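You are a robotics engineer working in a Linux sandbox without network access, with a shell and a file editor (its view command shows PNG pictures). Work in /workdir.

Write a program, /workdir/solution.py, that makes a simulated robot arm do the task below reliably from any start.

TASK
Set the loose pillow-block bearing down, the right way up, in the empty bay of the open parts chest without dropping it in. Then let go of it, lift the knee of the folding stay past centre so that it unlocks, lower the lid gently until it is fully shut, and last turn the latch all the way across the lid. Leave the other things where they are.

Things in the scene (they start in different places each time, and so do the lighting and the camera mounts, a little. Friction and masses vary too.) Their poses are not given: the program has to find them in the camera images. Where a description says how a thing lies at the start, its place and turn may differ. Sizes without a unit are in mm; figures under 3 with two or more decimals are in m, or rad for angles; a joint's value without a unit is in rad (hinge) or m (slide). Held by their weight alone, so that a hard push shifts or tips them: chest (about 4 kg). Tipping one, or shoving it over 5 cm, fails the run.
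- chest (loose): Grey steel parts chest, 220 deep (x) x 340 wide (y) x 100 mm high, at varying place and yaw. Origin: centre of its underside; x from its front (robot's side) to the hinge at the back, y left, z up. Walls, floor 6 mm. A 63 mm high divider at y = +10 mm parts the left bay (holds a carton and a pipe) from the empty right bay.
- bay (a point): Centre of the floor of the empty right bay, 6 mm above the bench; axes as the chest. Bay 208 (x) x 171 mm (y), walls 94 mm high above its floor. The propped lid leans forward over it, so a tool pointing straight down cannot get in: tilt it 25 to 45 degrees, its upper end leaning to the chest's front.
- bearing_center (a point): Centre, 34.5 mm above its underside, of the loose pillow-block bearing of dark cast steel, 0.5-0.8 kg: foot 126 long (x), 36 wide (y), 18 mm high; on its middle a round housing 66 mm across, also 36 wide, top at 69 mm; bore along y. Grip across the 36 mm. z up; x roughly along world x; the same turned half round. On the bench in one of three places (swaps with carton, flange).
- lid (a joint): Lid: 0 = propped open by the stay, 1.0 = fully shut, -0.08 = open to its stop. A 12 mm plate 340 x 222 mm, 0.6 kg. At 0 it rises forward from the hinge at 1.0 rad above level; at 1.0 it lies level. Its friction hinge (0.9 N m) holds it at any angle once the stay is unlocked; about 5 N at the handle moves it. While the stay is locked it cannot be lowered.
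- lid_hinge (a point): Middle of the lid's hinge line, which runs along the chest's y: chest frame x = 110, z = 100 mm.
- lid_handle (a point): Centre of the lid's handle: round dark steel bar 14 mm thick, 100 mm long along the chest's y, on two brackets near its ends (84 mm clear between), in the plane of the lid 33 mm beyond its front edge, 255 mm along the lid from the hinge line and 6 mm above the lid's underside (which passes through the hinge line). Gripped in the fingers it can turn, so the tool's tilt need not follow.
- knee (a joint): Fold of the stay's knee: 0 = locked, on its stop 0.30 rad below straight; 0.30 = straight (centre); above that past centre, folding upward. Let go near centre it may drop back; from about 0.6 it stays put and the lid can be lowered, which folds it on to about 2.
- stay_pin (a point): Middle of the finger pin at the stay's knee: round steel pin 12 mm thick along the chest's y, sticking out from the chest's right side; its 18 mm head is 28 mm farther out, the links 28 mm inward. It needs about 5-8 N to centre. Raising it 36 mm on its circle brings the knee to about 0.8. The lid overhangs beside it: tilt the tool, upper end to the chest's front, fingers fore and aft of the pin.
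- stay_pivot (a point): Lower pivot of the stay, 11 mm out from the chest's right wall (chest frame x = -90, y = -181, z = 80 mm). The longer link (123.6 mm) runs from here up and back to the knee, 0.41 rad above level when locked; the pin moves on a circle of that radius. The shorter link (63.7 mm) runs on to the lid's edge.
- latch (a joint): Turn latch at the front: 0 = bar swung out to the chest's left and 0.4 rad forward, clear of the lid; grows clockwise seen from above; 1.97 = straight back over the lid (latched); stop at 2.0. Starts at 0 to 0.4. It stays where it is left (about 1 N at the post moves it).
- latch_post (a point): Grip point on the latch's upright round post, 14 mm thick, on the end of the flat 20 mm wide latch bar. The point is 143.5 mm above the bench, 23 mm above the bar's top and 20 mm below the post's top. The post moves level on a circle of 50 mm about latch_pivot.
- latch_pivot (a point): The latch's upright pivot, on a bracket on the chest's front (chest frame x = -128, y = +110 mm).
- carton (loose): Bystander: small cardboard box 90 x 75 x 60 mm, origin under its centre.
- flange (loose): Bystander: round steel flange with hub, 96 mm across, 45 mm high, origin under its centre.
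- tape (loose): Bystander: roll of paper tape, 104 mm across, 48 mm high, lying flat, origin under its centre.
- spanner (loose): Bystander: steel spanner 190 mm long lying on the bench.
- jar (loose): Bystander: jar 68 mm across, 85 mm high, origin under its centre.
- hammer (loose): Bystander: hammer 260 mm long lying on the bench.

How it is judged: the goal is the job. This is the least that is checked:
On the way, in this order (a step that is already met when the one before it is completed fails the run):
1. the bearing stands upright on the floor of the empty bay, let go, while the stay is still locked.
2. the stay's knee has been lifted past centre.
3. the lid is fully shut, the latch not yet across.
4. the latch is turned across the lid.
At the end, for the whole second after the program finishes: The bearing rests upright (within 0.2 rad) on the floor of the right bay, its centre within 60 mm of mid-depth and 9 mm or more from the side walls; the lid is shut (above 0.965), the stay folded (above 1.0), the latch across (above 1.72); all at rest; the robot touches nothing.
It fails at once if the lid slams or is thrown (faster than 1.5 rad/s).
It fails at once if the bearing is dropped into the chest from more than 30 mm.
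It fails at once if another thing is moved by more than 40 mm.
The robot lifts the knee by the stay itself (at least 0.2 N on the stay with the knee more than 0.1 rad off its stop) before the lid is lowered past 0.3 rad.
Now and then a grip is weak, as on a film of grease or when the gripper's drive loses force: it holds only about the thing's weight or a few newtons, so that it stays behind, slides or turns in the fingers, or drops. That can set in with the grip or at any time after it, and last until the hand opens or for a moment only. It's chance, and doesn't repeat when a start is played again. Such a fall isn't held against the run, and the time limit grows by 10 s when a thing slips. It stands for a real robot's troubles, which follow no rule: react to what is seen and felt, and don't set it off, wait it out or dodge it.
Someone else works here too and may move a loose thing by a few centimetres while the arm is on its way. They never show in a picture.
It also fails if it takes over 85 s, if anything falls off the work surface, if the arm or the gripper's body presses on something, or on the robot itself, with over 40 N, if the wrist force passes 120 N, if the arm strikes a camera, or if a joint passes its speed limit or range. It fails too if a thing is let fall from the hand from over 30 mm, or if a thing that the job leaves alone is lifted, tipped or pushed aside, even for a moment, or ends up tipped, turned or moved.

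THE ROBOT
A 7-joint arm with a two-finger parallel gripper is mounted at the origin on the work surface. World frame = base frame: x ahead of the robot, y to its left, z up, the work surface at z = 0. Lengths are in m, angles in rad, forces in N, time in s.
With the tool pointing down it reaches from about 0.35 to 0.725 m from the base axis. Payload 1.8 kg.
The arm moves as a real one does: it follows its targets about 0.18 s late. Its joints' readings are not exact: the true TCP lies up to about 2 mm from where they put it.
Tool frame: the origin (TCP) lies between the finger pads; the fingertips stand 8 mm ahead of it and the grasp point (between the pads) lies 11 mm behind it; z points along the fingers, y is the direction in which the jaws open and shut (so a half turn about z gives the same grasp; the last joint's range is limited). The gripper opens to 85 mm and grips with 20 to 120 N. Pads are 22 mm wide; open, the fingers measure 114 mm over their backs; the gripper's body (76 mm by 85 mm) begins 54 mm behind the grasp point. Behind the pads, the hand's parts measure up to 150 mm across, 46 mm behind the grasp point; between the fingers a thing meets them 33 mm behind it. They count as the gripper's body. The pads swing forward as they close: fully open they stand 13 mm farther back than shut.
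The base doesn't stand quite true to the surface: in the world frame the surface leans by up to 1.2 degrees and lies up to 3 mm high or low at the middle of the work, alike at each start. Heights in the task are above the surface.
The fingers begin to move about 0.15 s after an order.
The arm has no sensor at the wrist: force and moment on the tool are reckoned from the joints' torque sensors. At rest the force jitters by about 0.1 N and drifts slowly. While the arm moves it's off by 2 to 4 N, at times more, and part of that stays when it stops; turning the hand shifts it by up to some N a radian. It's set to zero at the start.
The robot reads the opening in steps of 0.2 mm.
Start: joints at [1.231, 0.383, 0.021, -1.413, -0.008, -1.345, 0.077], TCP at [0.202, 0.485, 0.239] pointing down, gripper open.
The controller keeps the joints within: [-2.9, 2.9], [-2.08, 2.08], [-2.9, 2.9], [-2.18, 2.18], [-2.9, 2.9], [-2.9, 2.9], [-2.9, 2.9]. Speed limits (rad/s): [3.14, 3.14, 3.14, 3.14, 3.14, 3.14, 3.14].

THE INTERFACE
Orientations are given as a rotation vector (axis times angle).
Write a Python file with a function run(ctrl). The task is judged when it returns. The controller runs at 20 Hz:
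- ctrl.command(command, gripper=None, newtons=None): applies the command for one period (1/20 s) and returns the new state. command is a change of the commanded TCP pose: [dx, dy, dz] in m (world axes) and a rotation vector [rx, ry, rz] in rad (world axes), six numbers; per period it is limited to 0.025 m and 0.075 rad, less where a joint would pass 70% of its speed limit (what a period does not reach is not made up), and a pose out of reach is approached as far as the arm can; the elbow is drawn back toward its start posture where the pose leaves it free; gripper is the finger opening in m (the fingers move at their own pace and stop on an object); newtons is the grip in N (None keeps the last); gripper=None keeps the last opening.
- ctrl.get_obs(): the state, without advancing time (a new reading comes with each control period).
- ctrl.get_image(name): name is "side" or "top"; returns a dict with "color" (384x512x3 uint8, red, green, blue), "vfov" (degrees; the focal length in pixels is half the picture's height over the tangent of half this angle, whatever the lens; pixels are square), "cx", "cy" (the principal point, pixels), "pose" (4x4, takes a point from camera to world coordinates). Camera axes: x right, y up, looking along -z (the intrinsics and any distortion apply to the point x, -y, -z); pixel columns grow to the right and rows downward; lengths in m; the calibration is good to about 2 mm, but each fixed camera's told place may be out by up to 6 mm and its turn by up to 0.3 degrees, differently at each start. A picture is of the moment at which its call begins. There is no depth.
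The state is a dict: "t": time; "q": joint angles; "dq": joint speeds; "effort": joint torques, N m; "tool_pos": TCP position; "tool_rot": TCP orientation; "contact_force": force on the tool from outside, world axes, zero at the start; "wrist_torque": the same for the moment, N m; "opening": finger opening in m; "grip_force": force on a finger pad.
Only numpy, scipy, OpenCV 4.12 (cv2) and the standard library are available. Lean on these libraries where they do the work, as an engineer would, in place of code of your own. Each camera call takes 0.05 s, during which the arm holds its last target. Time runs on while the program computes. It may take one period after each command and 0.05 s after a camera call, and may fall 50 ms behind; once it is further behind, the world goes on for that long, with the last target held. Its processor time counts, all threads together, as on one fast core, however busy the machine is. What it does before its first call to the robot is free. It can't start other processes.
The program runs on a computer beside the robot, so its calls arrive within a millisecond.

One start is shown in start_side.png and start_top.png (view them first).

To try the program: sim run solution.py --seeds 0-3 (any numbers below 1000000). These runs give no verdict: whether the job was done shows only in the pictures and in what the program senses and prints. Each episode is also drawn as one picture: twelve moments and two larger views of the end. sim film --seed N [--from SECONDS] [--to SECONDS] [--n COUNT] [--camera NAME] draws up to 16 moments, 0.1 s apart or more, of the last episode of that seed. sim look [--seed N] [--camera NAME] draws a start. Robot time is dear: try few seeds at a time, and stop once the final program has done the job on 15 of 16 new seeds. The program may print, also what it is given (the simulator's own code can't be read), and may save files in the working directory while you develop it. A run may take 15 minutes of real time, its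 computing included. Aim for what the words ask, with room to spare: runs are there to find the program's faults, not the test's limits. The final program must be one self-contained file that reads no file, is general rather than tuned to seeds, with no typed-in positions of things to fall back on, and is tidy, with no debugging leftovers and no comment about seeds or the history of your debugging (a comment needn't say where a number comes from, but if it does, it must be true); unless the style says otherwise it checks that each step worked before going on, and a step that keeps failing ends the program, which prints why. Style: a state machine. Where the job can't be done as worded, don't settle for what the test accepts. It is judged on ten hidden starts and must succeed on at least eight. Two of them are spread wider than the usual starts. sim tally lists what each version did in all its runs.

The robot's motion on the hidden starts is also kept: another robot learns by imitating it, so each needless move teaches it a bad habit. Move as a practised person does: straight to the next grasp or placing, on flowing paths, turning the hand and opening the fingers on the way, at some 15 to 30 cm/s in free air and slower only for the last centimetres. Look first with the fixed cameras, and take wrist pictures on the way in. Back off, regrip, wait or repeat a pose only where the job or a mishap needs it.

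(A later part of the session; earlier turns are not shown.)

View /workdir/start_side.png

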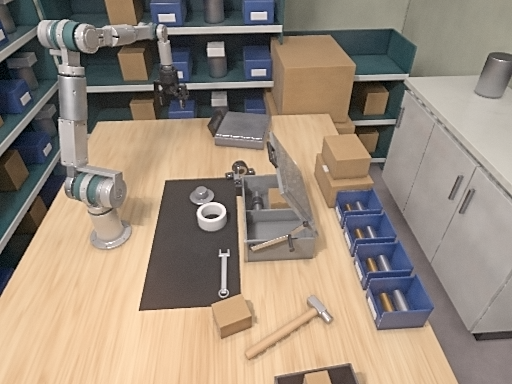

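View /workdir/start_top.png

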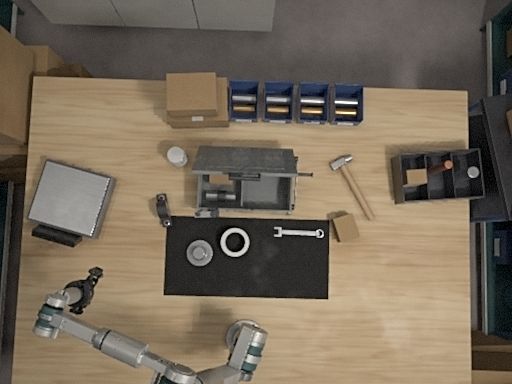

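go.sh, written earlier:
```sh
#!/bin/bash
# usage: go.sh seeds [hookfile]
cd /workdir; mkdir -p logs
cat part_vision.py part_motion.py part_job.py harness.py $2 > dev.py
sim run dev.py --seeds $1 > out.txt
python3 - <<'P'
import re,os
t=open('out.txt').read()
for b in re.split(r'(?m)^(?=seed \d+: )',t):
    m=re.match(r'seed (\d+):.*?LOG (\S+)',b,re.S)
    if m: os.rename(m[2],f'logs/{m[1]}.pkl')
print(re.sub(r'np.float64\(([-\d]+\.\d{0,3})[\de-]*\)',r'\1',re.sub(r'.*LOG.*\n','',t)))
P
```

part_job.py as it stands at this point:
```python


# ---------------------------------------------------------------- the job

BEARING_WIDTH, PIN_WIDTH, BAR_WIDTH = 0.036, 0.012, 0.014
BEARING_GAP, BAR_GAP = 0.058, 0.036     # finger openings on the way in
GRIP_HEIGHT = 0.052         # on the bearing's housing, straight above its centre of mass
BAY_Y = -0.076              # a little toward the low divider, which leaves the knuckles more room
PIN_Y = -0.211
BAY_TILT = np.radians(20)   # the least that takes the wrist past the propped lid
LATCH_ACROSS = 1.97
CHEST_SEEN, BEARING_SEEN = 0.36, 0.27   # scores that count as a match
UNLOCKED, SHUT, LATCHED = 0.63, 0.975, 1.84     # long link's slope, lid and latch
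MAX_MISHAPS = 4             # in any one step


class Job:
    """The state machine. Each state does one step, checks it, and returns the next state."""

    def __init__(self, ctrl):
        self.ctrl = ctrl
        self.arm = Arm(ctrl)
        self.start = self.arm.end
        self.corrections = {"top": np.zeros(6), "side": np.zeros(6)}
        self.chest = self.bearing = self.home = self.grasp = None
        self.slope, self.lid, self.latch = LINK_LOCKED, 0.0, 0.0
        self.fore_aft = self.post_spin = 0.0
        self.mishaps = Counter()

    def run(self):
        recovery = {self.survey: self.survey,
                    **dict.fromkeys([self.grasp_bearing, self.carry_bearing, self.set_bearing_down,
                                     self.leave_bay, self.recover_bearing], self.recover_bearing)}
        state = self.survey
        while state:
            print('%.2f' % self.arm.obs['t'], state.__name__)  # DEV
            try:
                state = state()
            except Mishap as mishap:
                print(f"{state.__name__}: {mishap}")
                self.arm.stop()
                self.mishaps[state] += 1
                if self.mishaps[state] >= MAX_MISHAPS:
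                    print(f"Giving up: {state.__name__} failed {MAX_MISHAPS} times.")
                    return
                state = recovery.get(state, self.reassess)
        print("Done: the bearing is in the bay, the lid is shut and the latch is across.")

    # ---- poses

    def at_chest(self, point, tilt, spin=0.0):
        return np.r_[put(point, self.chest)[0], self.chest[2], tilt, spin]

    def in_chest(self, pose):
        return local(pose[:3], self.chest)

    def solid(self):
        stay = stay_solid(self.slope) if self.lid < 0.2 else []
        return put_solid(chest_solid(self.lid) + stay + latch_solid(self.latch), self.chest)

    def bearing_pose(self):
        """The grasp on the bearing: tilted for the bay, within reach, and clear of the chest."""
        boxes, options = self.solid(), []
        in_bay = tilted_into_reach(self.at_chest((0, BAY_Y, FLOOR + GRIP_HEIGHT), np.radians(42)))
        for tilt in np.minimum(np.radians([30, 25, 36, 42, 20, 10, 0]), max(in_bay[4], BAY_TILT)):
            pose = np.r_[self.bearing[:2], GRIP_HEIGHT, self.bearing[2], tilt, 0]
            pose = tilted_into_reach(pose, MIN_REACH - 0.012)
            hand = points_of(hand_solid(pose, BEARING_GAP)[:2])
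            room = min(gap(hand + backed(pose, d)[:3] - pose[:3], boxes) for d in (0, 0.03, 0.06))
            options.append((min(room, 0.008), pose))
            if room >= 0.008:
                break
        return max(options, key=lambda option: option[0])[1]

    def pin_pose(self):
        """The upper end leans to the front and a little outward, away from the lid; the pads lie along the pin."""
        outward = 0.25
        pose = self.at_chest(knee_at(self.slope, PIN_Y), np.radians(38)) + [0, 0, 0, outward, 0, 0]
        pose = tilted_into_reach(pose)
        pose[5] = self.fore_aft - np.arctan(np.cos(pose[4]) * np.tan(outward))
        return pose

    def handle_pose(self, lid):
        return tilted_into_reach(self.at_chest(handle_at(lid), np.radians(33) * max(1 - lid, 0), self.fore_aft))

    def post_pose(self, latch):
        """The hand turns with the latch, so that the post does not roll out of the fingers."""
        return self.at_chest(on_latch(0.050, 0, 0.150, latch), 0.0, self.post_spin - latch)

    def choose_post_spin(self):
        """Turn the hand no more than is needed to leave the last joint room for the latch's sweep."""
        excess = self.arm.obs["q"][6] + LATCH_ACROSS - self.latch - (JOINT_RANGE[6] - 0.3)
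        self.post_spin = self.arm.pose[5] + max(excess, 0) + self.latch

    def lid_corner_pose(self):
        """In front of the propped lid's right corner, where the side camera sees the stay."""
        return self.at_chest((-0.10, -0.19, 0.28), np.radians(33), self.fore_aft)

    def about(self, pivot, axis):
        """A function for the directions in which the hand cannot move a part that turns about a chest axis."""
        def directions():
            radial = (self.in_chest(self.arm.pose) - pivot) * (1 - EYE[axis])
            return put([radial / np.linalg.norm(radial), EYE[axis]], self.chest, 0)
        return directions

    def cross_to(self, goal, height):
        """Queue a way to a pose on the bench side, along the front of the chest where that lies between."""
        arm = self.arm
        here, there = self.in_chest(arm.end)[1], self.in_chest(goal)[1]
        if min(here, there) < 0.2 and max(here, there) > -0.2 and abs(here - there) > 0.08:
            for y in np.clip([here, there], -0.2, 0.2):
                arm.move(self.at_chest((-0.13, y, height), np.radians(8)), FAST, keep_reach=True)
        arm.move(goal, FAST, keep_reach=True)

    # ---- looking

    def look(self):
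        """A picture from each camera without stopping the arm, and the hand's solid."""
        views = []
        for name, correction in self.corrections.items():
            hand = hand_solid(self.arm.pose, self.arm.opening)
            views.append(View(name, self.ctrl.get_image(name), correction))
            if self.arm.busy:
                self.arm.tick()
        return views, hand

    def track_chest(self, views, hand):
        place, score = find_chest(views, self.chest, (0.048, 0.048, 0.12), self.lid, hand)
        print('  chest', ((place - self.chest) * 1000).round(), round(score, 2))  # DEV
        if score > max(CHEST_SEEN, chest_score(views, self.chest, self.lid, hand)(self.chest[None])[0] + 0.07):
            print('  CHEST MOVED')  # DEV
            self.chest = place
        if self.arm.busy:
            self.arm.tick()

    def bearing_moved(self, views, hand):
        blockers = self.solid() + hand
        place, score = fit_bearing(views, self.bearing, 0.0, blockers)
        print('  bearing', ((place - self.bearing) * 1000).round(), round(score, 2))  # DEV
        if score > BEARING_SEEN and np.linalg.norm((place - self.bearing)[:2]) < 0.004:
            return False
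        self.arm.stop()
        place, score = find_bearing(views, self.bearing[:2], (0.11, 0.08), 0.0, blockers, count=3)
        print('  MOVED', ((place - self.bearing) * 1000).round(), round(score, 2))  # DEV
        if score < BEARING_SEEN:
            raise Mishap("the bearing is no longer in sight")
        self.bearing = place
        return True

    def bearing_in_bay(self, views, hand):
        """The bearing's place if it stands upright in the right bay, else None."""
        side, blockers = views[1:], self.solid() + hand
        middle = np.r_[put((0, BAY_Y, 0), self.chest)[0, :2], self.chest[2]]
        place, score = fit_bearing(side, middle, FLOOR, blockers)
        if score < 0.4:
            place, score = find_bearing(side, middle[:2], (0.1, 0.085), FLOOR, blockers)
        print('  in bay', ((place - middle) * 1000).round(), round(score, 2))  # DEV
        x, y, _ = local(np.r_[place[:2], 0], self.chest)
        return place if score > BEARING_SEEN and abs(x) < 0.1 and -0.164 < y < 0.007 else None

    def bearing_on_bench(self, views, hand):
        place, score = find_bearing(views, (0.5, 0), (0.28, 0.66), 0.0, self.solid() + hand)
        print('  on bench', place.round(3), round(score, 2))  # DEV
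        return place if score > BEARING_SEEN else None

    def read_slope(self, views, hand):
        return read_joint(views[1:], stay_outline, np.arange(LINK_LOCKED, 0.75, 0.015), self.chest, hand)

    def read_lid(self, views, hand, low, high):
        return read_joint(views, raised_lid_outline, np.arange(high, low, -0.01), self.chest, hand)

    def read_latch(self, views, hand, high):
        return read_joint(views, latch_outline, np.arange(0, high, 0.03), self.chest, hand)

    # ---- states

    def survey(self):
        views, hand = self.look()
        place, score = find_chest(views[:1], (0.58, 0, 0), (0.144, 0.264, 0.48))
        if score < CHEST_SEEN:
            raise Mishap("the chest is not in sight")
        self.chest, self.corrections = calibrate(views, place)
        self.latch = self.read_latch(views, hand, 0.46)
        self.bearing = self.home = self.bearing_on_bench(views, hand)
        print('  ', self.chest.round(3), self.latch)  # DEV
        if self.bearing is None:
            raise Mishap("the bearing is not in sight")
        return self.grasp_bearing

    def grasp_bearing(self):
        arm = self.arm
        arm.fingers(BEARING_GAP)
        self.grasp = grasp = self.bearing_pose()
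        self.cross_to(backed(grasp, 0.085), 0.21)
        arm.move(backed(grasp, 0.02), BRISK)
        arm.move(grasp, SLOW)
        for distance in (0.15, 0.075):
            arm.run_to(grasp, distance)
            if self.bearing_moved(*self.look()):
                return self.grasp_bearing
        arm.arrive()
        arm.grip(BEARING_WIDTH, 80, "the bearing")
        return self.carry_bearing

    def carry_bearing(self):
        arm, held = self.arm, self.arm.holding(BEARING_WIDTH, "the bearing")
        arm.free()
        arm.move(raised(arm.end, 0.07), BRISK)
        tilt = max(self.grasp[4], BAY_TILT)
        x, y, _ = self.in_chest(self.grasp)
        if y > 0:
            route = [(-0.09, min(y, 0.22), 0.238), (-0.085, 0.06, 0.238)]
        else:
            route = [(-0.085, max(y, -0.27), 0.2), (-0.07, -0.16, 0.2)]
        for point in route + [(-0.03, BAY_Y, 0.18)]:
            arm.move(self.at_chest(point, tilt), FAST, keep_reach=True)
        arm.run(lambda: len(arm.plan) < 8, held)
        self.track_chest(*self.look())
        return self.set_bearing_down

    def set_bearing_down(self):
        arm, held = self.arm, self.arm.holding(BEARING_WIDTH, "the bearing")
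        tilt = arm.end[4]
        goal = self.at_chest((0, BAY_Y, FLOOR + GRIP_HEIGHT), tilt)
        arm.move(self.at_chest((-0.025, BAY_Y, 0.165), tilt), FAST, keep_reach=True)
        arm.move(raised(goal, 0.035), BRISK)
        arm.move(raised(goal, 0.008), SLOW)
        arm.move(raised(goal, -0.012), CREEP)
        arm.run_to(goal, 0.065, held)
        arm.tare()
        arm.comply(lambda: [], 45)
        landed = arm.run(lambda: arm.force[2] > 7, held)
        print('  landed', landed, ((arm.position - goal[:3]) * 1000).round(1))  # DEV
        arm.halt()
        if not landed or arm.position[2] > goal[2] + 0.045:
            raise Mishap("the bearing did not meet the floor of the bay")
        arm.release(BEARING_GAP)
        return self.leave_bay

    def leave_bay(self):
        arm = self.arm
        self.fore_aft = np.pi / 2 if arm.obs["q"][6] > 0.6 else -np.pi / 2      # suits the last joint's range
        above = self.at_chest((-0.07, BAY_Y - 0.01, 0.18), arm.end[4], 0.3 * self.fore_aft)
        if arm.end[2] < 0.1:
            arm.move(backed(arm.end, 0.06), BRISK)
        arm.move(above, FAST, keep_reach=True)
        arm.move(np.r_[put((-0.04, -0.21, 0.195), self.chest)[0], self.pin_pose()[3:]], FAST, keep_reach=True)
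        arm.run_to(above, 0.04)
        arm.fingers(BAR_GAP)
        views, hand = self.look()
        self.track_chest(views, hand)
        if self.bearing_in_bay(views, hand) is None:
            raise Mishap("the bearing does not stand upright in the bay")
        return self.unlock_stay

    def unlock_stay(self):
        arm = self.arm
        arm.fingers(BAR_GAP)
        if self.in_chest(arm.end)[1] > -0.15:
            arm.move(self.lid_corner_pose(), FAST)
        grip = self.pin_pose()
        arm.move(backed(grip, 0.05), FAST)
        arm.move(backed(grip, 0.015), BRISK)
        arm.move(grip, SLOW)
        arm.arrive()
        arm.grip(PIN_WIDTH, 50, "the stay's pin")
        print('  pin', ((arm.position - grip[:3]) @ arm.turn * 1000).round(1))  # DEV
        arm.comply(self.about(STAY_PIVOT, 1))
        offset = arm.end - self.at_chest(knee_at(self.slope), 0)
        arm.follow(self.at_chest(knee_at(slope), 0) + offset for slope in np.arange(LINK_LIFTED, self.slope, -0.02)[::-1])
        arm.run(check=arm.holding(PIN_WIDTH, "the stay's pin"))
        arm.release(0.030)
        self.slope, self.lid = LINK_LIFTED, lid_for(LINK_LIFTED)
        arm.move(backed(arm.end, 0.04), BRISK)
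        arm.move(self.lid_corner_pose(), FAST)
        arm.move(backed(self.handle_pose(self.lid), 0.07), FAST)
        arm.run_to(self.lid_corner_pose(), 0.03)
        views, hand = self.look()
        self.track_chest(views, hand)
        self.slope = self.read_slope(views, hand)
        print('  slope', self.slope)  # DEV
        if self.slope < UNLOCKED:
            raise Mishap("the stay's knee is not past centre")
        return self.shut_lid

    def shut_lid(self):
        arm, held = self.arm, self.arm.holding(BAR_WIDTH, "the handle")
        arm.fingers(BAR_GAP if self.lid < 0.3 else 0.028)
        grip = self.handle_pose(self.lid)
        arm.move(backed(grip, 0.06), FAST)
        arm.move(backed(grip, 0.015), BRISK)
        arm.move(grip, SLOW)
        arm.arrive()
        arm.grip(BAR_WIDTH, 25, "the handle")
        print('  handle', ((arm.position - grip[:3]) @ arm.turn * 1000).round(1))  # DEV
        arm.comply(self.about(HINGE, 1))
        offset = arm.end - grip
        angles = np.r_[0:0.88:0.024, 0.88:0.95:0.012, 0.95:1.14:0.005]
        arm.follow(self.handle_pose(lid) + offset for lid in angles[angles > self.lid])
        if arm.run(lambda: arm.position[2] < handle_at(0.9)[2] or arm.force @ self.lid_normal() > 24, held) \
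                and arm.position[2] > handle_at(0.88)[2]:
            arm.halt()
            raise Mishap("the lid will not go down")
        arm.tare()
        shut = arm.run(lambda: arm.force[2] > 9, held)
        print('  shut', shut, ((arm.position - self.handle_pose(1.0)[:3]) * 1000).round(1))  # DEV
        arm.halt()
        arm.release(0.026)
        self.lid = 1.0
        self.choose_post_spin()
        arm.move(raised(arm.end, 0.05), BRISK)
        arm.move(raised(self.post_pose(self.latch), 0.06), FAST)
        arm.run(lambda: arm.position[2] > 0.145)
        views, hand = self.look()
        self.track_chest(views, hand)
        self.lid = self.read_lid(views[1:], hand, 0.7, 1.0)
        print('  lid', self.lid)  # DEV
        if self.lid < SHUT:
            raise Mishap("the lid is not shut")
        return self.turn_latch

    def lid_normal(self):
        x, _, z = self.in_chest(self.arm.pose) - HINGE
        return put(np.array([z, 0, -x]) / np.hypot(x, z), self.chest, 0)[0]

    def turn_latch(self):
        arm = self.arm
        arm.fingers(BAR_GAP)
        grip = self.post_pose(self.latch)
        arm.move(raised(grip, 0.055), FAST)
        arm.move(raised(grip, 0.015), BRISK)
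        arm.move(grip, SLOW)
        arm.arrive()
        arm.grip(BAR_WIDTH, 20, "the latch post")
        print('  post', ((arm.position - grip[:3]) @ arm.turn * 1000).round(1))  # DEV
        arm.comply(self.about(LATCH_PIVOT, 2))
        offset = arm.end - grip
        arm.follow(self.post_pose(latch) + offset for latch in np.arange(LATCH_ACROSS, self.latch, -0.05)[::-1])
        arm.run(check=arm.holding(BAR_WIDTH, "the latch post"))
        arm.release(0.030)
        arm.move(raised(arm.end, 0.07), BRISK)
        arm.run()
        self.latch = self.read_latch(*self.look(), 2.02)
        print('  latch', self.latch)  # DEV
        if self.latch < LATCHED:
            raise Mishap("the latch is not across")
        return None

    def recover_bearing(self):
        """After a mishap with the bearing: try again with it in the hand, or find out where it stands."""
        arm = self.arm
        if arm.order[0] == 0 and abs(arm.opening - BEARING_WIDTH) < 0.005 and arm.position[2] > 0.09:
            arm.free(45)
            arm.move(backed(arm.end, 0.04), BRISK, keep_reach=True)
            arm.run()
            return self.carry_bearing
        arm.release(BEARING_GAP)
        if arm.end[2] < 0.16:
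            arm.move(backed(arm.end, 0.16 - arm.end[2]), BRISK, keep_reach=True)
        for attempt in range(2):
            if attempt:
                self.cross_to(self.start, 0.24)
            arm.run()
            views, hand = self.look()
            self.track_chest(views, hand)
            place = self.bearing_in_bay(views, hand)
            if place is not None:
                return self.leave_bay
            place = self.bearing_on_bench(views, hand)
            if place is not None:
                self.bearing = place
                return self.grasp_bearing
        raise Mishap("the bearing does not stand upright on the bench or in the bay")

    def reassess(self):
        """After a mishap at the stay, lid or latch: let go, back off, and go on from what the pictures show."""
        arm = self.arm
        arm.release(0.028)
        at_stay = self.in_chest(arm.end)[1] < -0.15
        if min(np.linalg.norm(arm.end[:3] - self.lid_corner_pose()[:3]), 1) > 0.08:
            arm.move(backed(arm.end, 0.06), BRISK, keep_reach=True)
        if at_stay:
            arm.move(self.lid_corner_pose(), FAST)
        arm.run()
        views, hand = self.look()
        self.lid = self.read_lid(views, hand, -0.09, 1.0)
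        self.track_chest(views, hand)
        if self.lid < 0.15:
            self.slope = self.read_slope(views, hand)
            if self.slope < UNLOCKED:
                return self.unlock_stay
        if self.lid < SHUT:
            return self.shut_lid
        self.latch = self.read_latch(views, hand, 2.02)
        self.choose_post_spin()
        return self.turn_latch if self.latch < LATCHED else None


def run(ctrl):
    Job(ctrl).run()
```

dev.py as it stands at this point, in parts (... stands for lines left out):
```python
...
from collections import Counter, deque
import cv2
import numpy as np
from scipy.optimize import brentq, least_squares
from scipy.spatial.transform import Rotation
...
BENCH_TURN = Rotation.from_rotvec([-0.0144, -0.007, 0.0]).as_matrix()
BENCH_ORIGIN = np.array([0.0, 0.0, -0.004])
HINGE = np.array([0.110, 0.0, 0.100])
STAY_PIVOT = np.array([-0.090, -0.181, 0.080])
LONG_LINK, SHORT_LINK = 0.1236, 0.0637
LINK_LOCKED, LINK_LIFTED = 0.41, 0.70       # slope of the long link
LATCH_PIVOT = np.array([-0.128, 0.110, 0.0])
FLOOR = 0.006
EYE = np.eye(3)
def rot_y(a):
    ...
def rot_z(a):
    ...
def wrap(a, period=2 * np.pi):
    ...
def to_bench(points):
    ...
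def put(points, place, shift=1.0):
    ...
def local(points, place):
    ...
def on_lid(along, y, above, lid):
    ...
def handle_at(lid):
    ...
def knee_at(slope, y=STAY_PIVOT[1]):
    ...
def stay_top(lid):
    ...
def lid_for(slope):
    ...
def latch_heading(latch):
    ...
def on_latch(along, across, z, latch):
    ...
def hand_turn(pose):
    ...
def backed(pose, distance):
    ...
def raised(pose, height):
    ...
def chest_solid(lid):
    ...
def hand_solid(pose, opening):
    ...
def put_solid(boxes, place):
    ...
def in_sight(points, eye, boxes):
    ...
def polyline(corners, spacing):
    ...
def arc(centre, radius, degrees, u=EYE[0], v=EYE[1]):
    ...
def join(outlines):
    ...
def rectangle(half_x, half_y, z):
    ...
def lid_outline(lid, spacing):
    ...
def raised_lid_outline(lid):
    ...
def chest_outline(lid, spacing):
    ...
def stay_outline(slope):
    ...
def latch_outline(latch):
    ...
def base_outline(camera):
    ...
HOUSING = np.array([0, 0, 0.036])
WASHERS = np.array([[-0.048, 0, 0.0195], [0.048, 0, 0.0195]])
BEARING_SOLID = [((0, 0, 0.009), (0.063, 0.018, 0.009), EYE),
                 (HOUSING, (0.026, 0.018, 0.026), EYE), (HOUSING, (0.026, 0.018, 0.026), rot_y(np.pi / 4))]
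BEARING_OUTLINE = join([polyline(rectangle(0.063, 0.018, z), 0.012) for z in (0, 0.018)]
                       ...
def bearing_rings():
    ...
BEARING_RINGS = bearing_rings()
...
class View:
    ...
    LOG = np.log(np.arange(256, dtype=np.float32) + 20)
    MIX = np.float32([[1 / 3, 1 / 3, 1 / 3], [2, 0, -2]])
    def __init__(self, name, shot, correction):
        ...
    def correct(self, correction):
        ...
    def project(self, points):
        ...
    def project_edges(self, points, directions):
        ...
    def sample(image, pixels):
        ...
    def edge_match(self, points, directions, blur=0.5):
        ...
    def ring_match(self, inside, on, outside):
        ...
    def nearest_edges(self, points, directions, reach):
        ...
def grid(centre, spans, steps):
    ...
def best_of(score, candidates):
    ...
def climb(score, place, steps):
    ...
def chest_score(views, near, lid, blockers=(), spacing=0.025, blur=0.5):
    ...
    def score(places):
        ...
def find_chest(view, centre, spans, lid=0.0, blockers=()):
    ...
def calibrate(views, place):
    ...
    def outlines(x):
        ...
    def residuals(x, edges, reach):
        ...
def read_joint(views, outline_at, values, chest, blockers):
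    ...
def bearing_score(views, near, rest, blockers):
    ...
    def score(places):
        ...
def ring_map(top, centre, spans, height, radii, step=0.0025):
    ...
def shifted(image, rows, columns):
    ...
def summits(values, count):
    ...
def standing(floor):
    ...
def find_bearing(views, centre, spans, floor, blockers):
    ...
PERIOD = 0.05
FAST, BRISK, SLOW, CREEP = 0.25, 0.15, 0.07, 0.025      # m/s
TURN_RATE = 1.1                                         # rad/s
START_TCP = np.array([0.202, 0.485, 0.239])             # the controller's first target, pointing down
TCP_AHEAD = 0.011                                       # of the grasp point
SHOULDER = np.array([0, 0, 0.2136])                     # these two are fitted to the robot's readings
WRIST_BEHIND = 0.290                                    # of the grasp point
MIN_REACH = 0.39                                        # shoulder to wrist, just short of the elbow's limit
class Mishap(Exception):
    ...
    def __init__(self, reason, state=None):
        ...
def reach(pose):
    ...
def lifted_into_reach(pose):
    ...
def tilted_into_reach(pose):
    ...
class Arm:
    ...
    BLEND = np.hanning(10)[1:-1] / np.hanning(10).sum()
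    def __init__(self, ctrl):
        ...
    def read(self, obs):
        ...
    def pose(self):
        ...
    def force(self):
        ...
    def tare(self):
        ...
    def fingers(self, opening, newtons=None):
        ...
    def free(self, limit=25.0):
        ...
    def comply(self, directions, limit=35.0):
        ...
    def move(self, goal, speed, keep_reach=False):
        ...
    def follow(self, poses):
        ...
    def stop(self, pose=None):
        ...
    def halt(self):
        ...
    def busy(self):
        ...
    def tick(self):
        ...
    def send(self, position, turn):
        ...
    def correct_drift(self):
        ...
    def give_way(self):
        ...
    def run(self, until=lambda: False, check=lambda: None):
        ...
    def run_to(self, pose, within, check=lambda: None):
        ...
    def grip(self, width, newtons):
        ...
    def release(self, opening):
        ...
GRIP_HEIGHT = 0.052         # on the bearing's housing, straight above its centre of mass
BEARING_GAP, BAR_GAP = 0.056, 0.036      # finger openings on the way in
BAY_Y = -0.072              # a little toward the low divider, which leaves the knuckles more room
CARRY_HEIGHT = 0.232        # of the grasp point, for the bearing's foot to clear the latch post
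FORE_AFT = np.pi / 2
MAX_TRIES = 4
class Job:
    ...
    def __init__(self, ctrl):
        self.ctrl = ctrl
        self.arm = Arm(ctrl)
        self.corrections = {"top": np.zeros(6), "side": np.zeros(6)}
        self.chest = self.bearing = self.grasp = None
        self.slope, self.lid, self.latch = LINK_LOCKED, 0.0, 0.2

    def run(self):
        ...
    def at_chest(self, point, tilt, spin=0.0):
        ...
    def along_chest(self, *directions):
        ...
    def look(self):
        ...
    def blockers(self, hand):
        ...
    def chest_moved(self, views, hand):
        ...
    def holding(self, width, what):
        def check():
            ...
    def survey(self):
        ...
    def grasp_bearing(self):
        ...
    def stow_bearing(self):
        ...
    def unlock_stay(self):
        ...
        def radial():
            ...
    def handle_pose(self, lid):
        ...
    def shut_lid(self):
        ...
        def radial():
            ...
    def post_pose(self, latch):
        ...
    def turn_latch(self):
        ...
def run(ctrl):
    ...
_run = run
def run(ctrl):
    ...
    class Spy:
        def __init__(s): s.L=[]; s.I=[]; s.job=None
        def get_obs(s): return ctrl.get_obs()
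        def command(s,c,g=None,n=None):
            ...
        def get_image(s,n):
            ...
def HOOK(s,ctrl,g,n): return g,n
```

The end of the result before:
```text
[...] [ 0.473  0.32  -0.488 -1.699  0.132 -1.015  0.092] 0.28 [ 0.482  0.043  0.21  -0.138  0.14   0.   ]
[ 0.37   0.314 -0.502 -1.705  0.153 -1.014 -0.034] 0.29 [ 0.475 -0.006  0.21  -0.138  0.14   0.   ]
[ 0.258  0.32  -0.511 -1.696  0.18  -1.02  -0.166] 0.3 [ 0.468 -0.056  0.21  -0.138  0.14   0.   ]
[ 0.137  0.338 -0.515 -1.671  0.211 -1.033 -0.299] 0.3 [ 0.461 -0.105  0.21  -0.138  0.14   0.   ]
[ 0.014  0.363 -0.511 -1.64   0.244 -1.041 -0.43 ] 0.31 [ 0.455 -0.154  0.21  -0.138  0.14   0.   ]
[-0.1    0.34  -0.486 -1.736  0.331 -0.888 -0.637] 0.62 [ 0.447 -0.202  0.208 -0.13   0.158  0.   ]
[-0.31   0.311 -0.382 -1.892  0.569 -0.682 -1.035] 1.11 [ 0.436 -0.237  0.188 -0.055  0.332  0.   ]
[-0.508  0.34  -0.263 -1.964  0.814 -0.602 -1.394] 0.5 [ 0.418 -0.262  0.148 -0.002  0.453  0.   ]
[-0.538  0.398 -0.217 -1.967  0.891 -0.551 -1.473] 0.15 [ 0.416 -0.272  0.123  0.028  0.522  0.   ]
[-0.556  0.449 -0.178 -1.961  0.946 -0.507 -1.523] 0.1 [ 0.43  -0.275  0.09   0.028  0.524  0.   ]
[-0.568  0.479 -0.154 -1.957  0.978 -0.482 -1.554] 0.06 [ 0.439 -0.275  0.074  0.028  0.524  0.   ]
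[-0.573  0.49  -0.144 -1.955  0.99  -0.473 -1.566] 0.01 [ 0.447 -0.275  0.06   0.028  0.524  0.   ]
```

```bash
cd /workdir; sed -i 's/np.radians(33) \* max(1 - lid, 0)/np.radians(18) * max(1 - lid, 0)/; s/(-0.10, -0.19, 0.28), np.radians(33)/(-0.10, -0.195, 0.285), np.radians(20)/' part_job.py
python3 - <<'E'
s=open('/workdir/part_job.py').read()
s=s.replace('''        arm.move(goal, FAST, keep_reach=True)
''','''        arm.move(goal, FAST, keep_reach=True)
''').replace('''            for y in np.clip([here, there], -0.2, 0.2):
                arm.move(self.at_chest((-0.13, y, height), np.radians(8)), FAST, keep_reach=True)
''','''            for y, degrees in zip(np.clip([here, there], -0.2, 0.2), (5, 16)):      # upright keeps the wrist out
                arm.move(self.at_chest((-0.125, y, height), np.radians(degrees)), FAST, keep_reach=True)
''').replace("backed(grasp, 0.085), 0.21)","backed(grasp, 0.085), 0.205)")
open('/workdir/part_job.py','w').write(s)
E
OMP_NUM_THREADS=1 python3 fake.py
```

```text
0 [ 0.595 -0.029 -0.041] b[-0.077  0.484] tilt 30 T24.9 q4 -1.91(leave) q7 -0.52  2.73 sp 0.52(unloc) n>1 0 gaps [242, 22, 14, 14, 13, 18, 35] 
1 [ 0.593 -0.01   0.135] b[-0.029  0.38 ] tilt 30 T24.4 q4 -1.93(carry) q7 -0.86  2.71 sp 0.55(carry) n>1 0 gaps [146, 22, 14, 14, 12, 20, 35] 
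2 [ 0.591 -0.094 -0.118] b[-0.109  0.519] tilt 30 T24.9 q4 -1.89(leave) q7 -0.60  2.73 sp 0.50(carry) n>1 0 gaps [279, 22, 14, 14, 11, 21, 32] 
3 [ 0.547 -0.039  0.026] b[-0.03  -0.284] tilt 30 T25.7 q4 -1.99(leave) q7 -1.42  2.70 sp 0.56(leave) n>1 0 gaps [21, 20, 14, 14, 13, 18, 35] 
4 [ 0.613 -0.037 -0.122] b[-0.169  0.41 ] tilt 30 T24.7 q4 -1.89(leave) q7 -0.30  2.74 sp 0.56(unloc) n>1 0 gaps [180, 22, 14, 14, 12, 18, 35] 
5 [ 0.584  0.135 -0.06 ] b[-0.114  0.332] tilt 30 T24.3 q4 -1.96(leave) q7  0.09  2.76 sp 0.79(unloc) n>1 0 gaps [91, 22, 14, 14, 12, 18, 34] 
6 [ 0.553 -0.127 -0.039] b[0.008 0.48 ] tilt 30 T24.9 q4 -1.98(carry) q7 -1.09  2.71 sp 0.68(carry) n>1 0 gaps [218, 22, 14, 14, 12, 20, 32] 
7 [ 0.561 -0.043 -0.08 ] b[-0.098 -0.248] tilt 30 T25.9 q4 -1.98(leave) q7 -1.92  2.72 sp 1.07(grasp) n>1 5 gaps [22, 18, 14, 14, 13, 18, 32] 
8 [ 0.514  0.003 -0.135] b[-0.042  0.292] tilt 25 T24.1 q4 -2.06(leave) q7 -0.28  2.72 sp 0.85(unloc) n>1 0 gaps [53, 22, 16, 16, 7, 21, 36] 
9 [ 0.592  0.063 -0.077] b[-0.037 -0.398] tilt 30 T26.7 q4 -1.95(leave) q7 -1.13  2.75 sp 0.70(unloc) n>1 0 gaps [23, 24, 14, 14, 11, 21, 31] 
10 [ 0.612 -0.053 -0.103] b[-0.172  0.409] tilt 30 T24.4 q4 -1.87(leave) q7 -0.42  2.74 sp 0.52(unloc) n>1 0 gaps [171, 22, 15, 14, 13, 18, 36] 
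11 [ 0.6   -0.048 -0.138] b[-0.118 -0.245] tilt 30 T26.0 q4 -1.97(grasp) q7 -1.59  2.75 sp 1.01(grasp) n>1 1 gaps [19, 19, 14, 14, 12, 18, 35] 
12 [ 0.566 -0.002 -0.086] b[-0.193  0.229] tilt 25 T24.1 q4 -2.12(grasp) q7 -0.31  2.72 sp 0.66(unloc) n>1 0 gaps [35, 22, 16, 16, 12, 18, 35] 
13 [ 0.529  0.059 -0.072] b[-0.139  0.336] tilt 28 T24.2 q4 -2.08(leave) q7 -0.09  2.72 sp 0.88(unloc) n>1 0 gaps [100, 23, 15, 15, 7, 21, 36] 
14 [ 0.57  -0.018  0.11 ] b[-0.052  0.321] tilt 30 T24.1 q4 -1.97(carry) q7 -0.93  2.71 sp 0.64(carry) n>1 0 gaps [83, 22, 14, 14, 13, 18, 35] 
15 [ 0.6    0.045 -0.134] b[-0.125  0.268] tilt 30 T24.2 q4 -1.95(leave) q7  0.04  2.75 sp 0.72(unloc) n>1 0 gaps [26, 22, 14, 15, 11, 21, 35] 
16 [ 0.609  0.053 -0.043] b[-0.159  0.245] tilt 30 T23.9 q4 -1.91(leave) q7 -0.12  2.74 sp 0.63(unloc) n>1 0 gaps [33, 19, 14, 15, 11, 21, 35] 
17 [ 0.555 -0.026 -0.036] b[-0.205 -0.33 ] tilt 30 T26.4 q4 -1.99(leave) q7 -2.06  2.72 sp 0.76(grasp) n>1 0 gaps [22, 34, 14, 14, 11, 21, 33] 
18 [0.579 0.07  0.067] b[-0.151 -0.405] tilt 30 T26.3 q4 -1.95(leave) q7 -1.81  2.73 sp 0.64(grasp) n>1 0 gaps [22, 34, 14, 14, 11, 21, 32] 
19 [ 0.608  0.048 -0.125] b[-0.308  0.337] tilt 30 T24.2 q4 -1.98(grasp) q7  0.05  2.75 sp 0.70(unloc) n>1 0 gaps [173, 23, 14, 15, 11, 21, 32] 
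20 [ 0.58  -0.088  0.009] b[-0.009  0.4  ] tilt 30 T24.7 q4 -1.93(carry) q7 -0.94  2.71 sp 0.58(carry) n>1 0 gaps [139, 22, 14, 14, 12, 20, 33] 
21 [ 0.568  0.108 -0.125] b[ 0.011 -0.467] tilt 30 T26.6 q4 -2.04(carry) q7 -1.02  2.76 sp 0.87(unloc) n>1 0 gaps [22, 33, 14, 14, 11, 21, 33] 
22 [0.566 0.058 0.046] b[-0.044 -0.308] tilt 30 T25.7 q4 -1.99(leave) q7 -1.52  2.72 sp 0.71(grasp) n>1 0 gaps [22, 31, 14, 14, 11, 21, 35] 
23 [ 0.579  0.068 -0.118] b[-0.152 -0.527] tilt 30 T27.2 q4 -1.98(leave) q7 -1.35  2.76 sp 0.77(unloc) n>1 0 gaps [22, 34, 14, 14, 11, 21, 32] 
24 [ 0.559  0.153 -0.171] b[-0.211  0.332] tilt 30 T24.1 q4 -2.01(unloc) q7  0.09  2.80 sp 0.88(unloc) n>1 0 gaps [100, 22, 15, 14, 3, 18, 34] 
25 [ 0.565 -0.161  0.122] b[-0.057  0.359] tilt 26 T24.9 q4 -2.13(grasp) q7 -1.15  2.69 sp 0.57(carry) n>1 0 gaps [110, 22, 16, 15, 13, 18, 36] 
26 [ 0.551 -0.124 -0.047] b[-0.174  0.405] tilt 30 T24.5 q4 -2.02(carry) q7 -1.07  2.71 sp 0.70(carry) n>1 0 gaps [173, 22, 15, 14, 13, 18, 36] 
27 [0.627 0.157 0.108] b[-0.198 -0.322] tilt 25 T25.9 q4 -2.08(grasp) q7 -0.50  2.76 sp 0.57(unloc) n>1 0 gaps [22, 24, 16, 15, 12, 18, 32] 
28 [ 0.56  -0.131  0.059] b[-0.102 -0.432] tilt 30 T26.9 q4 -1.85(leave) q7 -1.20  2.69 sp 0.50(leave) n>1 0 gaps [21, 24, 14, 14, 13, 18, 36] 
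29 [ 0.552 -0.149  0.068] b[0.018 0.389] tilt 30 T24.6 q4 -2.04(carry) q7 -1.32  2.60 sp 0.72(carry) n>1 0 gaps [152, 21, 14, 14, 13, 18, 35] 
30 [0.559 0.004 0.121] b[-0.073 -0.397] tilt 30 T26.5 q4 -1.96(leave) q7 -1.62  2.70 sp 0.53(leave) n>1 0 gaps [22, 24, 14, 14, 12, 20, 33] 
31 [ 0.601 -0.105 -0.201] b[ 0.029 -0.432] tilt 30 T27.4 q4 -1.87(leave) q7 -1.56  2.75 sp 0.58(carry) n>1 0 gaps [21, 32, 14, 14, 11, 21, 32] 
32 [ 0.525 -0.168  0.07 ] b[-0.01  -0.342] tilt 30 T26.5 q4 -1.92(grasp) q7 -1.32  2.61 sp 0.52(leave) n>1 0 gaps [21, 30, 14, 14, 12, 20, 37] 
33 [ 0.602  0.158 -0.168] b[-0.222  0.403] tilt 30 T24.6 q4 -1.96(unloc) q7  0.09  2.80 sp 0.73(unloc) n>1 0 gaps [178, 23, 14, 14, 12, 19, 31] 
34 [0.489 0.059 0.201] b[0.141 0.378] tilt 25 T24.7 q4 -2.07(carry) q7 -0.87  2.69 sp 0.91(carry) n>1 0 gaps [145, 22, 16, 16, 13, 18, 35] 
35 [ 0.516  0.113 -0.21 ] b[-0.047  0.322] tilt 25 T24.4 q4 -2.07(set_b) q7  0.09  2.79 sp 0.92(unloc) n>1 0 gaps [77, 23, 16, 16, -3, 21, 34] 
36 [ 0.585 -0.109 -0.05 ] b[-0.207  0.353] tilt 30 T24.6 q4 -2.00(grasp) q7 -0.83  2.72 sp 0.66(carry) n>1 0 gaps [150, 22, 15, 15, 13, 18, 36] 
37 [0.54  0.077 0.074] b[-0.134 -0.421] tilt 30 T26.1 q4 -2.05(leave) q7 -1.77  2.71 sp 0.68(unloc) n>1 0 gaps [22, 34, 14, 14, 11, 21, 32] 
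38 [ 0.535  0.015 -0.146] b[-0.191  0.314] tilt 29 T24.6 q4 -2.09(leave) q7 -0.11  2.72 sp 0.85(unloc) n>1 0 gaps [103, 22, 15, 15, 9, 18, 33] 
39 [ 0.596  0.067 -0.178] b[-0.233  0.327] tilt 30 T24.1 q4 -1.96(leave) q7  0.09  2.76 sp 0.79(unloc) n>1 0 gaps [111, 23, 14, 15, 11, 21, 32]
```

```bash
cd /workdir; python3 - <<'E'
s=open('/workdir/part_job.py').read()
s=s.replace("self.bearing = self.home = self.grasp","self.bearing = self.grasp").replace("self.bearing = self.home = ","self.bearing = ")
s=s.replace("(-0.07, BAY_Y - 0.01, 0.18)","(-0.075, BAY_Y - 0.015, 0.175)").replace("put((-0.04, -0.21, 0.195)","put((-0.055, -0.215, 0.19)")
s=s.replace('''        arm.halt()
        if not landed or arm.position[2] > goal[2] + 0.045:
            raise Mishap("the bearing did not meet the floor of the bay")
''','''        arm.halt()
        if not landed or arm.position[2] > goal[2] + 0.05:
            raise Mishap("the bearing did not meet the floor of the bay")
        if arm.position[2] > goal[2] + 0.008:       # it has shifted in the fingers: ease the grip and press it level
            arm.fingers(0.0, 20)
            arm.move(goal, CREEP)
            arm.run(lambda: arm.force[2] > 22, held)
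            arm.halt()
''')
open('/workdir/part_job.py','w').write(s)
E
OMP_NUM_THREADS=1 python3 fake.py | awk 'NR==9||NR==14||NR==25||NR==36||NR==39||NR==1'; ./go.sh 3,8,24,25,26,27
```

```text
0 [ 0.595 -0.029 -0.041] b[-0.077  0.484] tilt 30 T24.9 q4 -1.92(leave) q7 -0.52  2.73 sp 0.52(unloc) n>1 0 gaps [242, 22, 14, 14, 11, 21, 33] 
8 [ 0.514  0.003 -0.135] b[-0.042  0.292] tilt 25 T24.2 q4 -2.06(leave) q7 -0.28  2.73 sp 0.84(unloc) n>1 0 gaps [53, 22, 16, 16, 12, 18, 33] 
13 [ 0.529  0.059 -0.072] b[-0.139  0.336] tilt 28 T24.2 q4 -2.08(leave) q7 -0.09  2.73 sp 0.86(unloc) n>1 0 gaps [100, 23, 15, 15, 12, 18, 33] 
24 [ 0.559  0.153 -0.171] b[-0.211  0.332] tilt 30 T24.2 q4 -2.02(leave) q7  0.09  2.80 sp 0.88(unloc) n>1 0 gaps [100, 22, 15, 14, 12, 18, 34] 
35 [ 0.516  0.113 -0.21 ] b[-0.047  0.322] tilt 25 T24.5 q4 -2.07(set_b) q7  0.09  2.78 sp 1.23(unloc) n>1 3 gaps [77, 23, 16, 16, 8, 18, 31] 
38 [ 0.535  0.015 -0.146] b[-0.191  0.314] tilt 29 T24.6 q4 -2.09(leave) q7 -0.11  2.74 sp 0.84(unloc) n>1 0 gaps [103, 22, 15, 15, 11, 21, 36] 
seed 3: ran (29.37 s, 0.42 s of it while the program computed)
  peaks (forces smoothed over 0.04 s; joint_speed as a share of its limit): {'wrist_N': 21.61, 'joint_speed': 0.43}; upsets: ['bearing was moved 25 mm at 3.6 s']
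  printed:
    0.00 survey
        joint 0.39 score 0.58
      on bench [ 0.525 -0.324  0.03 ] 0.66
       [ 0.547 -0.039  0.026] 0.39
    0.00 grasp_bearing
      bearing [  1.  -5. -20.] -0.09
      MOVED [-13.  22.  -2.] 0.66
    4.52 grasp_bearing
      bearing [-0. -1. 10.] 0.66
      bearing [-0.  0.  0.] 0.67
    6.42 carry_bearing
      chest [ 1. -0. -5.] 0.56
    8.07 set_bearing_down
      landed True [ 1.8 -1.   0.5]
    10.32 leave_bay
      chest [  1.   1. -10.] 0.56
      in bay [ 2. -2. 20.] 0.64
    11.57 unlock_stay
      pin [ 1.4 -1.6  0.8]
      chest [  2.   1. -20.] 0.54
        joint 0.71 score 0.55
      slope 0.7100000000000002
    16.67 shut_lid
      handle [ 1.  -3.1  0.3]
      shut True [-0.5  0.4 -6.6]
      chest [  0.   2. -25.] 0.63
        joint 1.00 score 0.66
      lid 1.0
    23.02 turn_latch
      post [-0.  -1.  -0.1]
        joint 1.89 score 0.58
      latch 1.89
    Done: the bearing is in the bay, the lid is shut and the latch is across.
seed 8: ran (28.38 s, 0.43 s of it while the program computed)
  peaks (forces smoothed over 0.04 s; joint_speed as a share of its limit): {'wrist_N': 28.76, 'joint_speed': 0.58}; upsets: ['bearing was moved 16 mm at 2.0 s']
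  printed:
    0.00 survey
        joint 0.30 score 0.64
      on bench [ 0.512  0.298 -0.373] 0.36
       [ 0.514  0.003 -0.135] 0.3
    0.00 grasp_bearing
      bearing [-4.  4. 20.] -0.04
      MOVED [ 8. 12. -8.] 0.42
    2.28 grasp_bearing
      bearing [ 0.  0. 10.] 0.36
      bearing [-1. -1. 30.] 0.37
    4.18 carry_bearing
      chest [ 0. -1.  0.] 0.53
    6.53 set_bearing_down
      landed True [ 1.6  0.2 -1.3]
    8.78 leave_bay
      chest [ 1. -1.  0.] 0.54
      in bay [  2.  -2. -10.] 0.58
    9.98 unlock_stay
      pin [1.3 0.3 2.2]
      chest [ 0. -0.  5.] 0.54
        joint 0.70 score 0.44
      slope 0.6950000000000003
    15.18 shut_lid
      handle [ 2.  -0.3 -0.6]
      shut True [-2.3 -2.  -8.4]
      chest [ 1. -2. -5.] 0.66
        joint 1.00 score 0.55
      lid 1.0
    21.73 turn_latch
      post [ 0.7  0.6 -0.1]
        joint 2.01 score 0.42
      latch 2.01
    Done: the bearing is in the bay, the lid is shut and the latch is across.
seed 24: ran (27.98 s, 0.33 s of it while the program computed)
  peaks (forces smoothed over 0.04 s; joint_speed as a share of its limit): {'wrist_N': 26.73, 'joint_speed': 0.54}; upsets: ['bearing was moved 35 mm at 1.4 s']
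  printed:
    0.00 survey
        joint 0.42 score 0.61
      on bench [ 0.371  0.278 -0.512] 0.5
       [0.528 0.025 0.008] 0.42
    0.00 grasp_bearing
      bearing [  4.   4. 110.] -0.04
      MOVED [-32. -14.  10.] 0.53
    2.18 grasp_bearing
      bearing [  0.  -1. -10.] 0.5
      bearing [ 0. -1.  0.] 0.47
    4.18 carry_bearing
      chest [ 1. -1.  5.] 0.54
    6.53 set_bearing_down
      landed True [4.6 0.2 0.4]
    8.88 leave_bay
      chest [ 1. -0.  5.] 0.56
      in bay [ 5.  2. 20.] 0.62
    10.08 unlock_stay
      pin [ 1.  -0.4  2. ]
      chest [0. 1. 0.] 0.57
        joint 0.70 score 0.41
      slope 0.6950000000000003
    15.28 shut_lid
      handle [ 3.9  1.  -0.4]
      shut True [-0.1 -3.  -4.2]
      chest [  1.   1. -15.] 0.66
        joint 0.98 score 0.63
      lid 0.98
    21.68 turn_latch
      post [ 1.8  1.6 -0. ]
        joint 1.92 score 0.65
      latch 1.92
    Done: the bearing is in the bay, the lid is shut and the latch is across.
seed 25: ran (27.87 s, 0.42 s of it while the program computed)
  peaks (forces smoothed over 0.04 s; joint_speed as a share of its limit): {'wrist_N': 23.94, 'joint_speed': 0.4}
  printed:
    0.00 survey
        joint 0.30 score 0.50
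      on bench [0.422 0.402 0.58 ] 0.41
       [ 0.599 -0.086 -0.042] 0.3
    0.00 grasp_bearing
      bearing [0. 0. 0.] 0.39
      bearing [  0.   1. -10.] 0.38
    3.37 carry_bearing
      chest [-1.  1. 10.] 0.52
    6.32 set_bearing_down
      landed True [2.2 1.3 0.1]
    8.62 leave_bay
      chest [-1. -1.  5.] 0.52
      in bay [3. 2. 0.] 0.55
    9.87 unlock_stay
      pin [ 0.8 -0.8  1.4]
      chest [2. 1. 5.] 0.52
        joint 0.70 score 0.54
      slope 0.6950000000000003
    14.97 shut_lid
      handle [ 1.4 -2.  -0.2]
      shut True [-1.6 -1.3 -6.4]
      chest [0. 1. 0.] 0.57
        joint 1.00 score 0.55
      lid 1.0
    21.42 turn_latch
      post [1.1 1.  0. ]
        joint 2.01 score 0.43
      latch 2.01
    Done: the bearing is in the bay, the lid is shut and the latch is across.
seed 26: ran (32.67 s, 0.32 s of it while the program computed)
  peaks (forces smoothed over 0.04 s; joint_speed as a share of its limit): {'wrist_N': 25.26, 'joint_speed': 0.41}
  printed:
    0.00 survey
        joint 0.18 score 0.42
      on bench [ 0.467  0.345 -0.492] 0.5
       [ 0.567 -0.051 -0.088] 0.18
    0.00 grasp_bearing
      bearing [0. 0. 0.] 0.5
      bearing [  0.   1. -10.] 0.5
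    3.82 carry_bearing
      chest [ 2.  1. 30.] 0.53
    6.37 set_bearing_down
      landed True [ 3.   2.5 -1.7]
    8.67 leave_bay
      chest [ 2.  1. 25.] 0.55
      in bay [ 5.  4. 30.] 0.57
    9.92 unlock_stay
      pin [-0.  -6.3  1.9]
      chest [  1.   1. -35.] 0.51
        joint 0.62 score 0.47
      slope 0.6200000000000001
    unlock_stay: the stay's knee is not past centre
    15.02 reassess
        joint 0.02 score 0.54
      chest [ 1.  2. -5.] 0.51
        joint 0.62 score 0.46
    15.17 unlock_stay
      pin [ 4.   0.1 -0.4]
      chest [  2.   2. -25.] 0.51
        joint 0.71 score 0.48
      slope 0.7100000000000002
    19.62 shut_lid
      handle [ 2.3 -2.6  0.1]
      shut True [-1.9 -0.4 -7.5]
      chest [ -3.   1. -20.] 0.57
      CHEST MOVED
        joint 0.99 score 0.59
      lid 0.99
    26.02 turn_latch
      post [-0.3 -1.   0. ]
        joint 1.95 score 0.40
      latch 1.95
    Done: the bearing is in the bay, the lid is shut and the latch is across.
seed 27: ran (28.29 s, 0.34 s of it while the program computed)
  peaks (forces smoothed over 0.04 s; joint_speed as a share of its limit): {'wrist_N': 27.34, 'joint_speed': 0.4}; upsets: ['bearing was moved 32 mm at 1.5 s']
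  printed:
    0.00 survey
        joint 0.06 score 0.61
      on bench [0.487 0.217 0.008] 0.52
       [ 0.557 -0.035 -0.055] 0.06
    0.00 grasp_bearing
      bearing [ -5.   2. -60.] 0.08
      MOVED [-32.  -6.   2.] 0.47
    2.24 grasp_bearing
      bearing [  0.   0. -10.] 0.51
      bearing [  0.  -1. -20.] 0.6
    4.19 carry_bearing
      chest [1. 1. 0.] 0.57
    6.39 set_bearing_down
      landed True [ 1.5  0.2 17.9]
    8.64 leave_bay
      chest [ 1. -1.  5.] 0.57
      in bay [ 18.  -4. -18.] 0.7
    9.89 unlock_stay
      pin [ 0.7 -1.6  1.6]
      chest [  2.  -0. -15.] 0.56
        joint 0.68 score 0.51
      slope 0.6800000000000002
    14.99 shut_lid
      handle [ 1.7 -3.3  0.1]
      shut True [-0.9 -0.9 -6.9]
      chest [ 0.  1. -5.] 0.59
        joint 0.99 score 0.63
      lid 0.99
    21.39 turn_latch
      post [ 0.5  1.4 -0.1]
        joint 1.86 score 0.49
      latch 1.8599999999999999
    Done: the bearing is in the bay, the lid is shut and the latch is across.
seed 3 drawn, picture: /workdir/pics/film_39_3.png
seed 8 drawn, picture: /workdir/pics/film_39_8.png
seed 24 drawn, picture: /workdir/pics/film_39_24.png
seed 25 drawn, picture: /workdir/pics/film_39_25.png
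seed 26 drawn, picture: /workdir/pics/film_39_26.png
seed 27 drawn, picture: /workdir/pics/film_39_27.png
6 run
```

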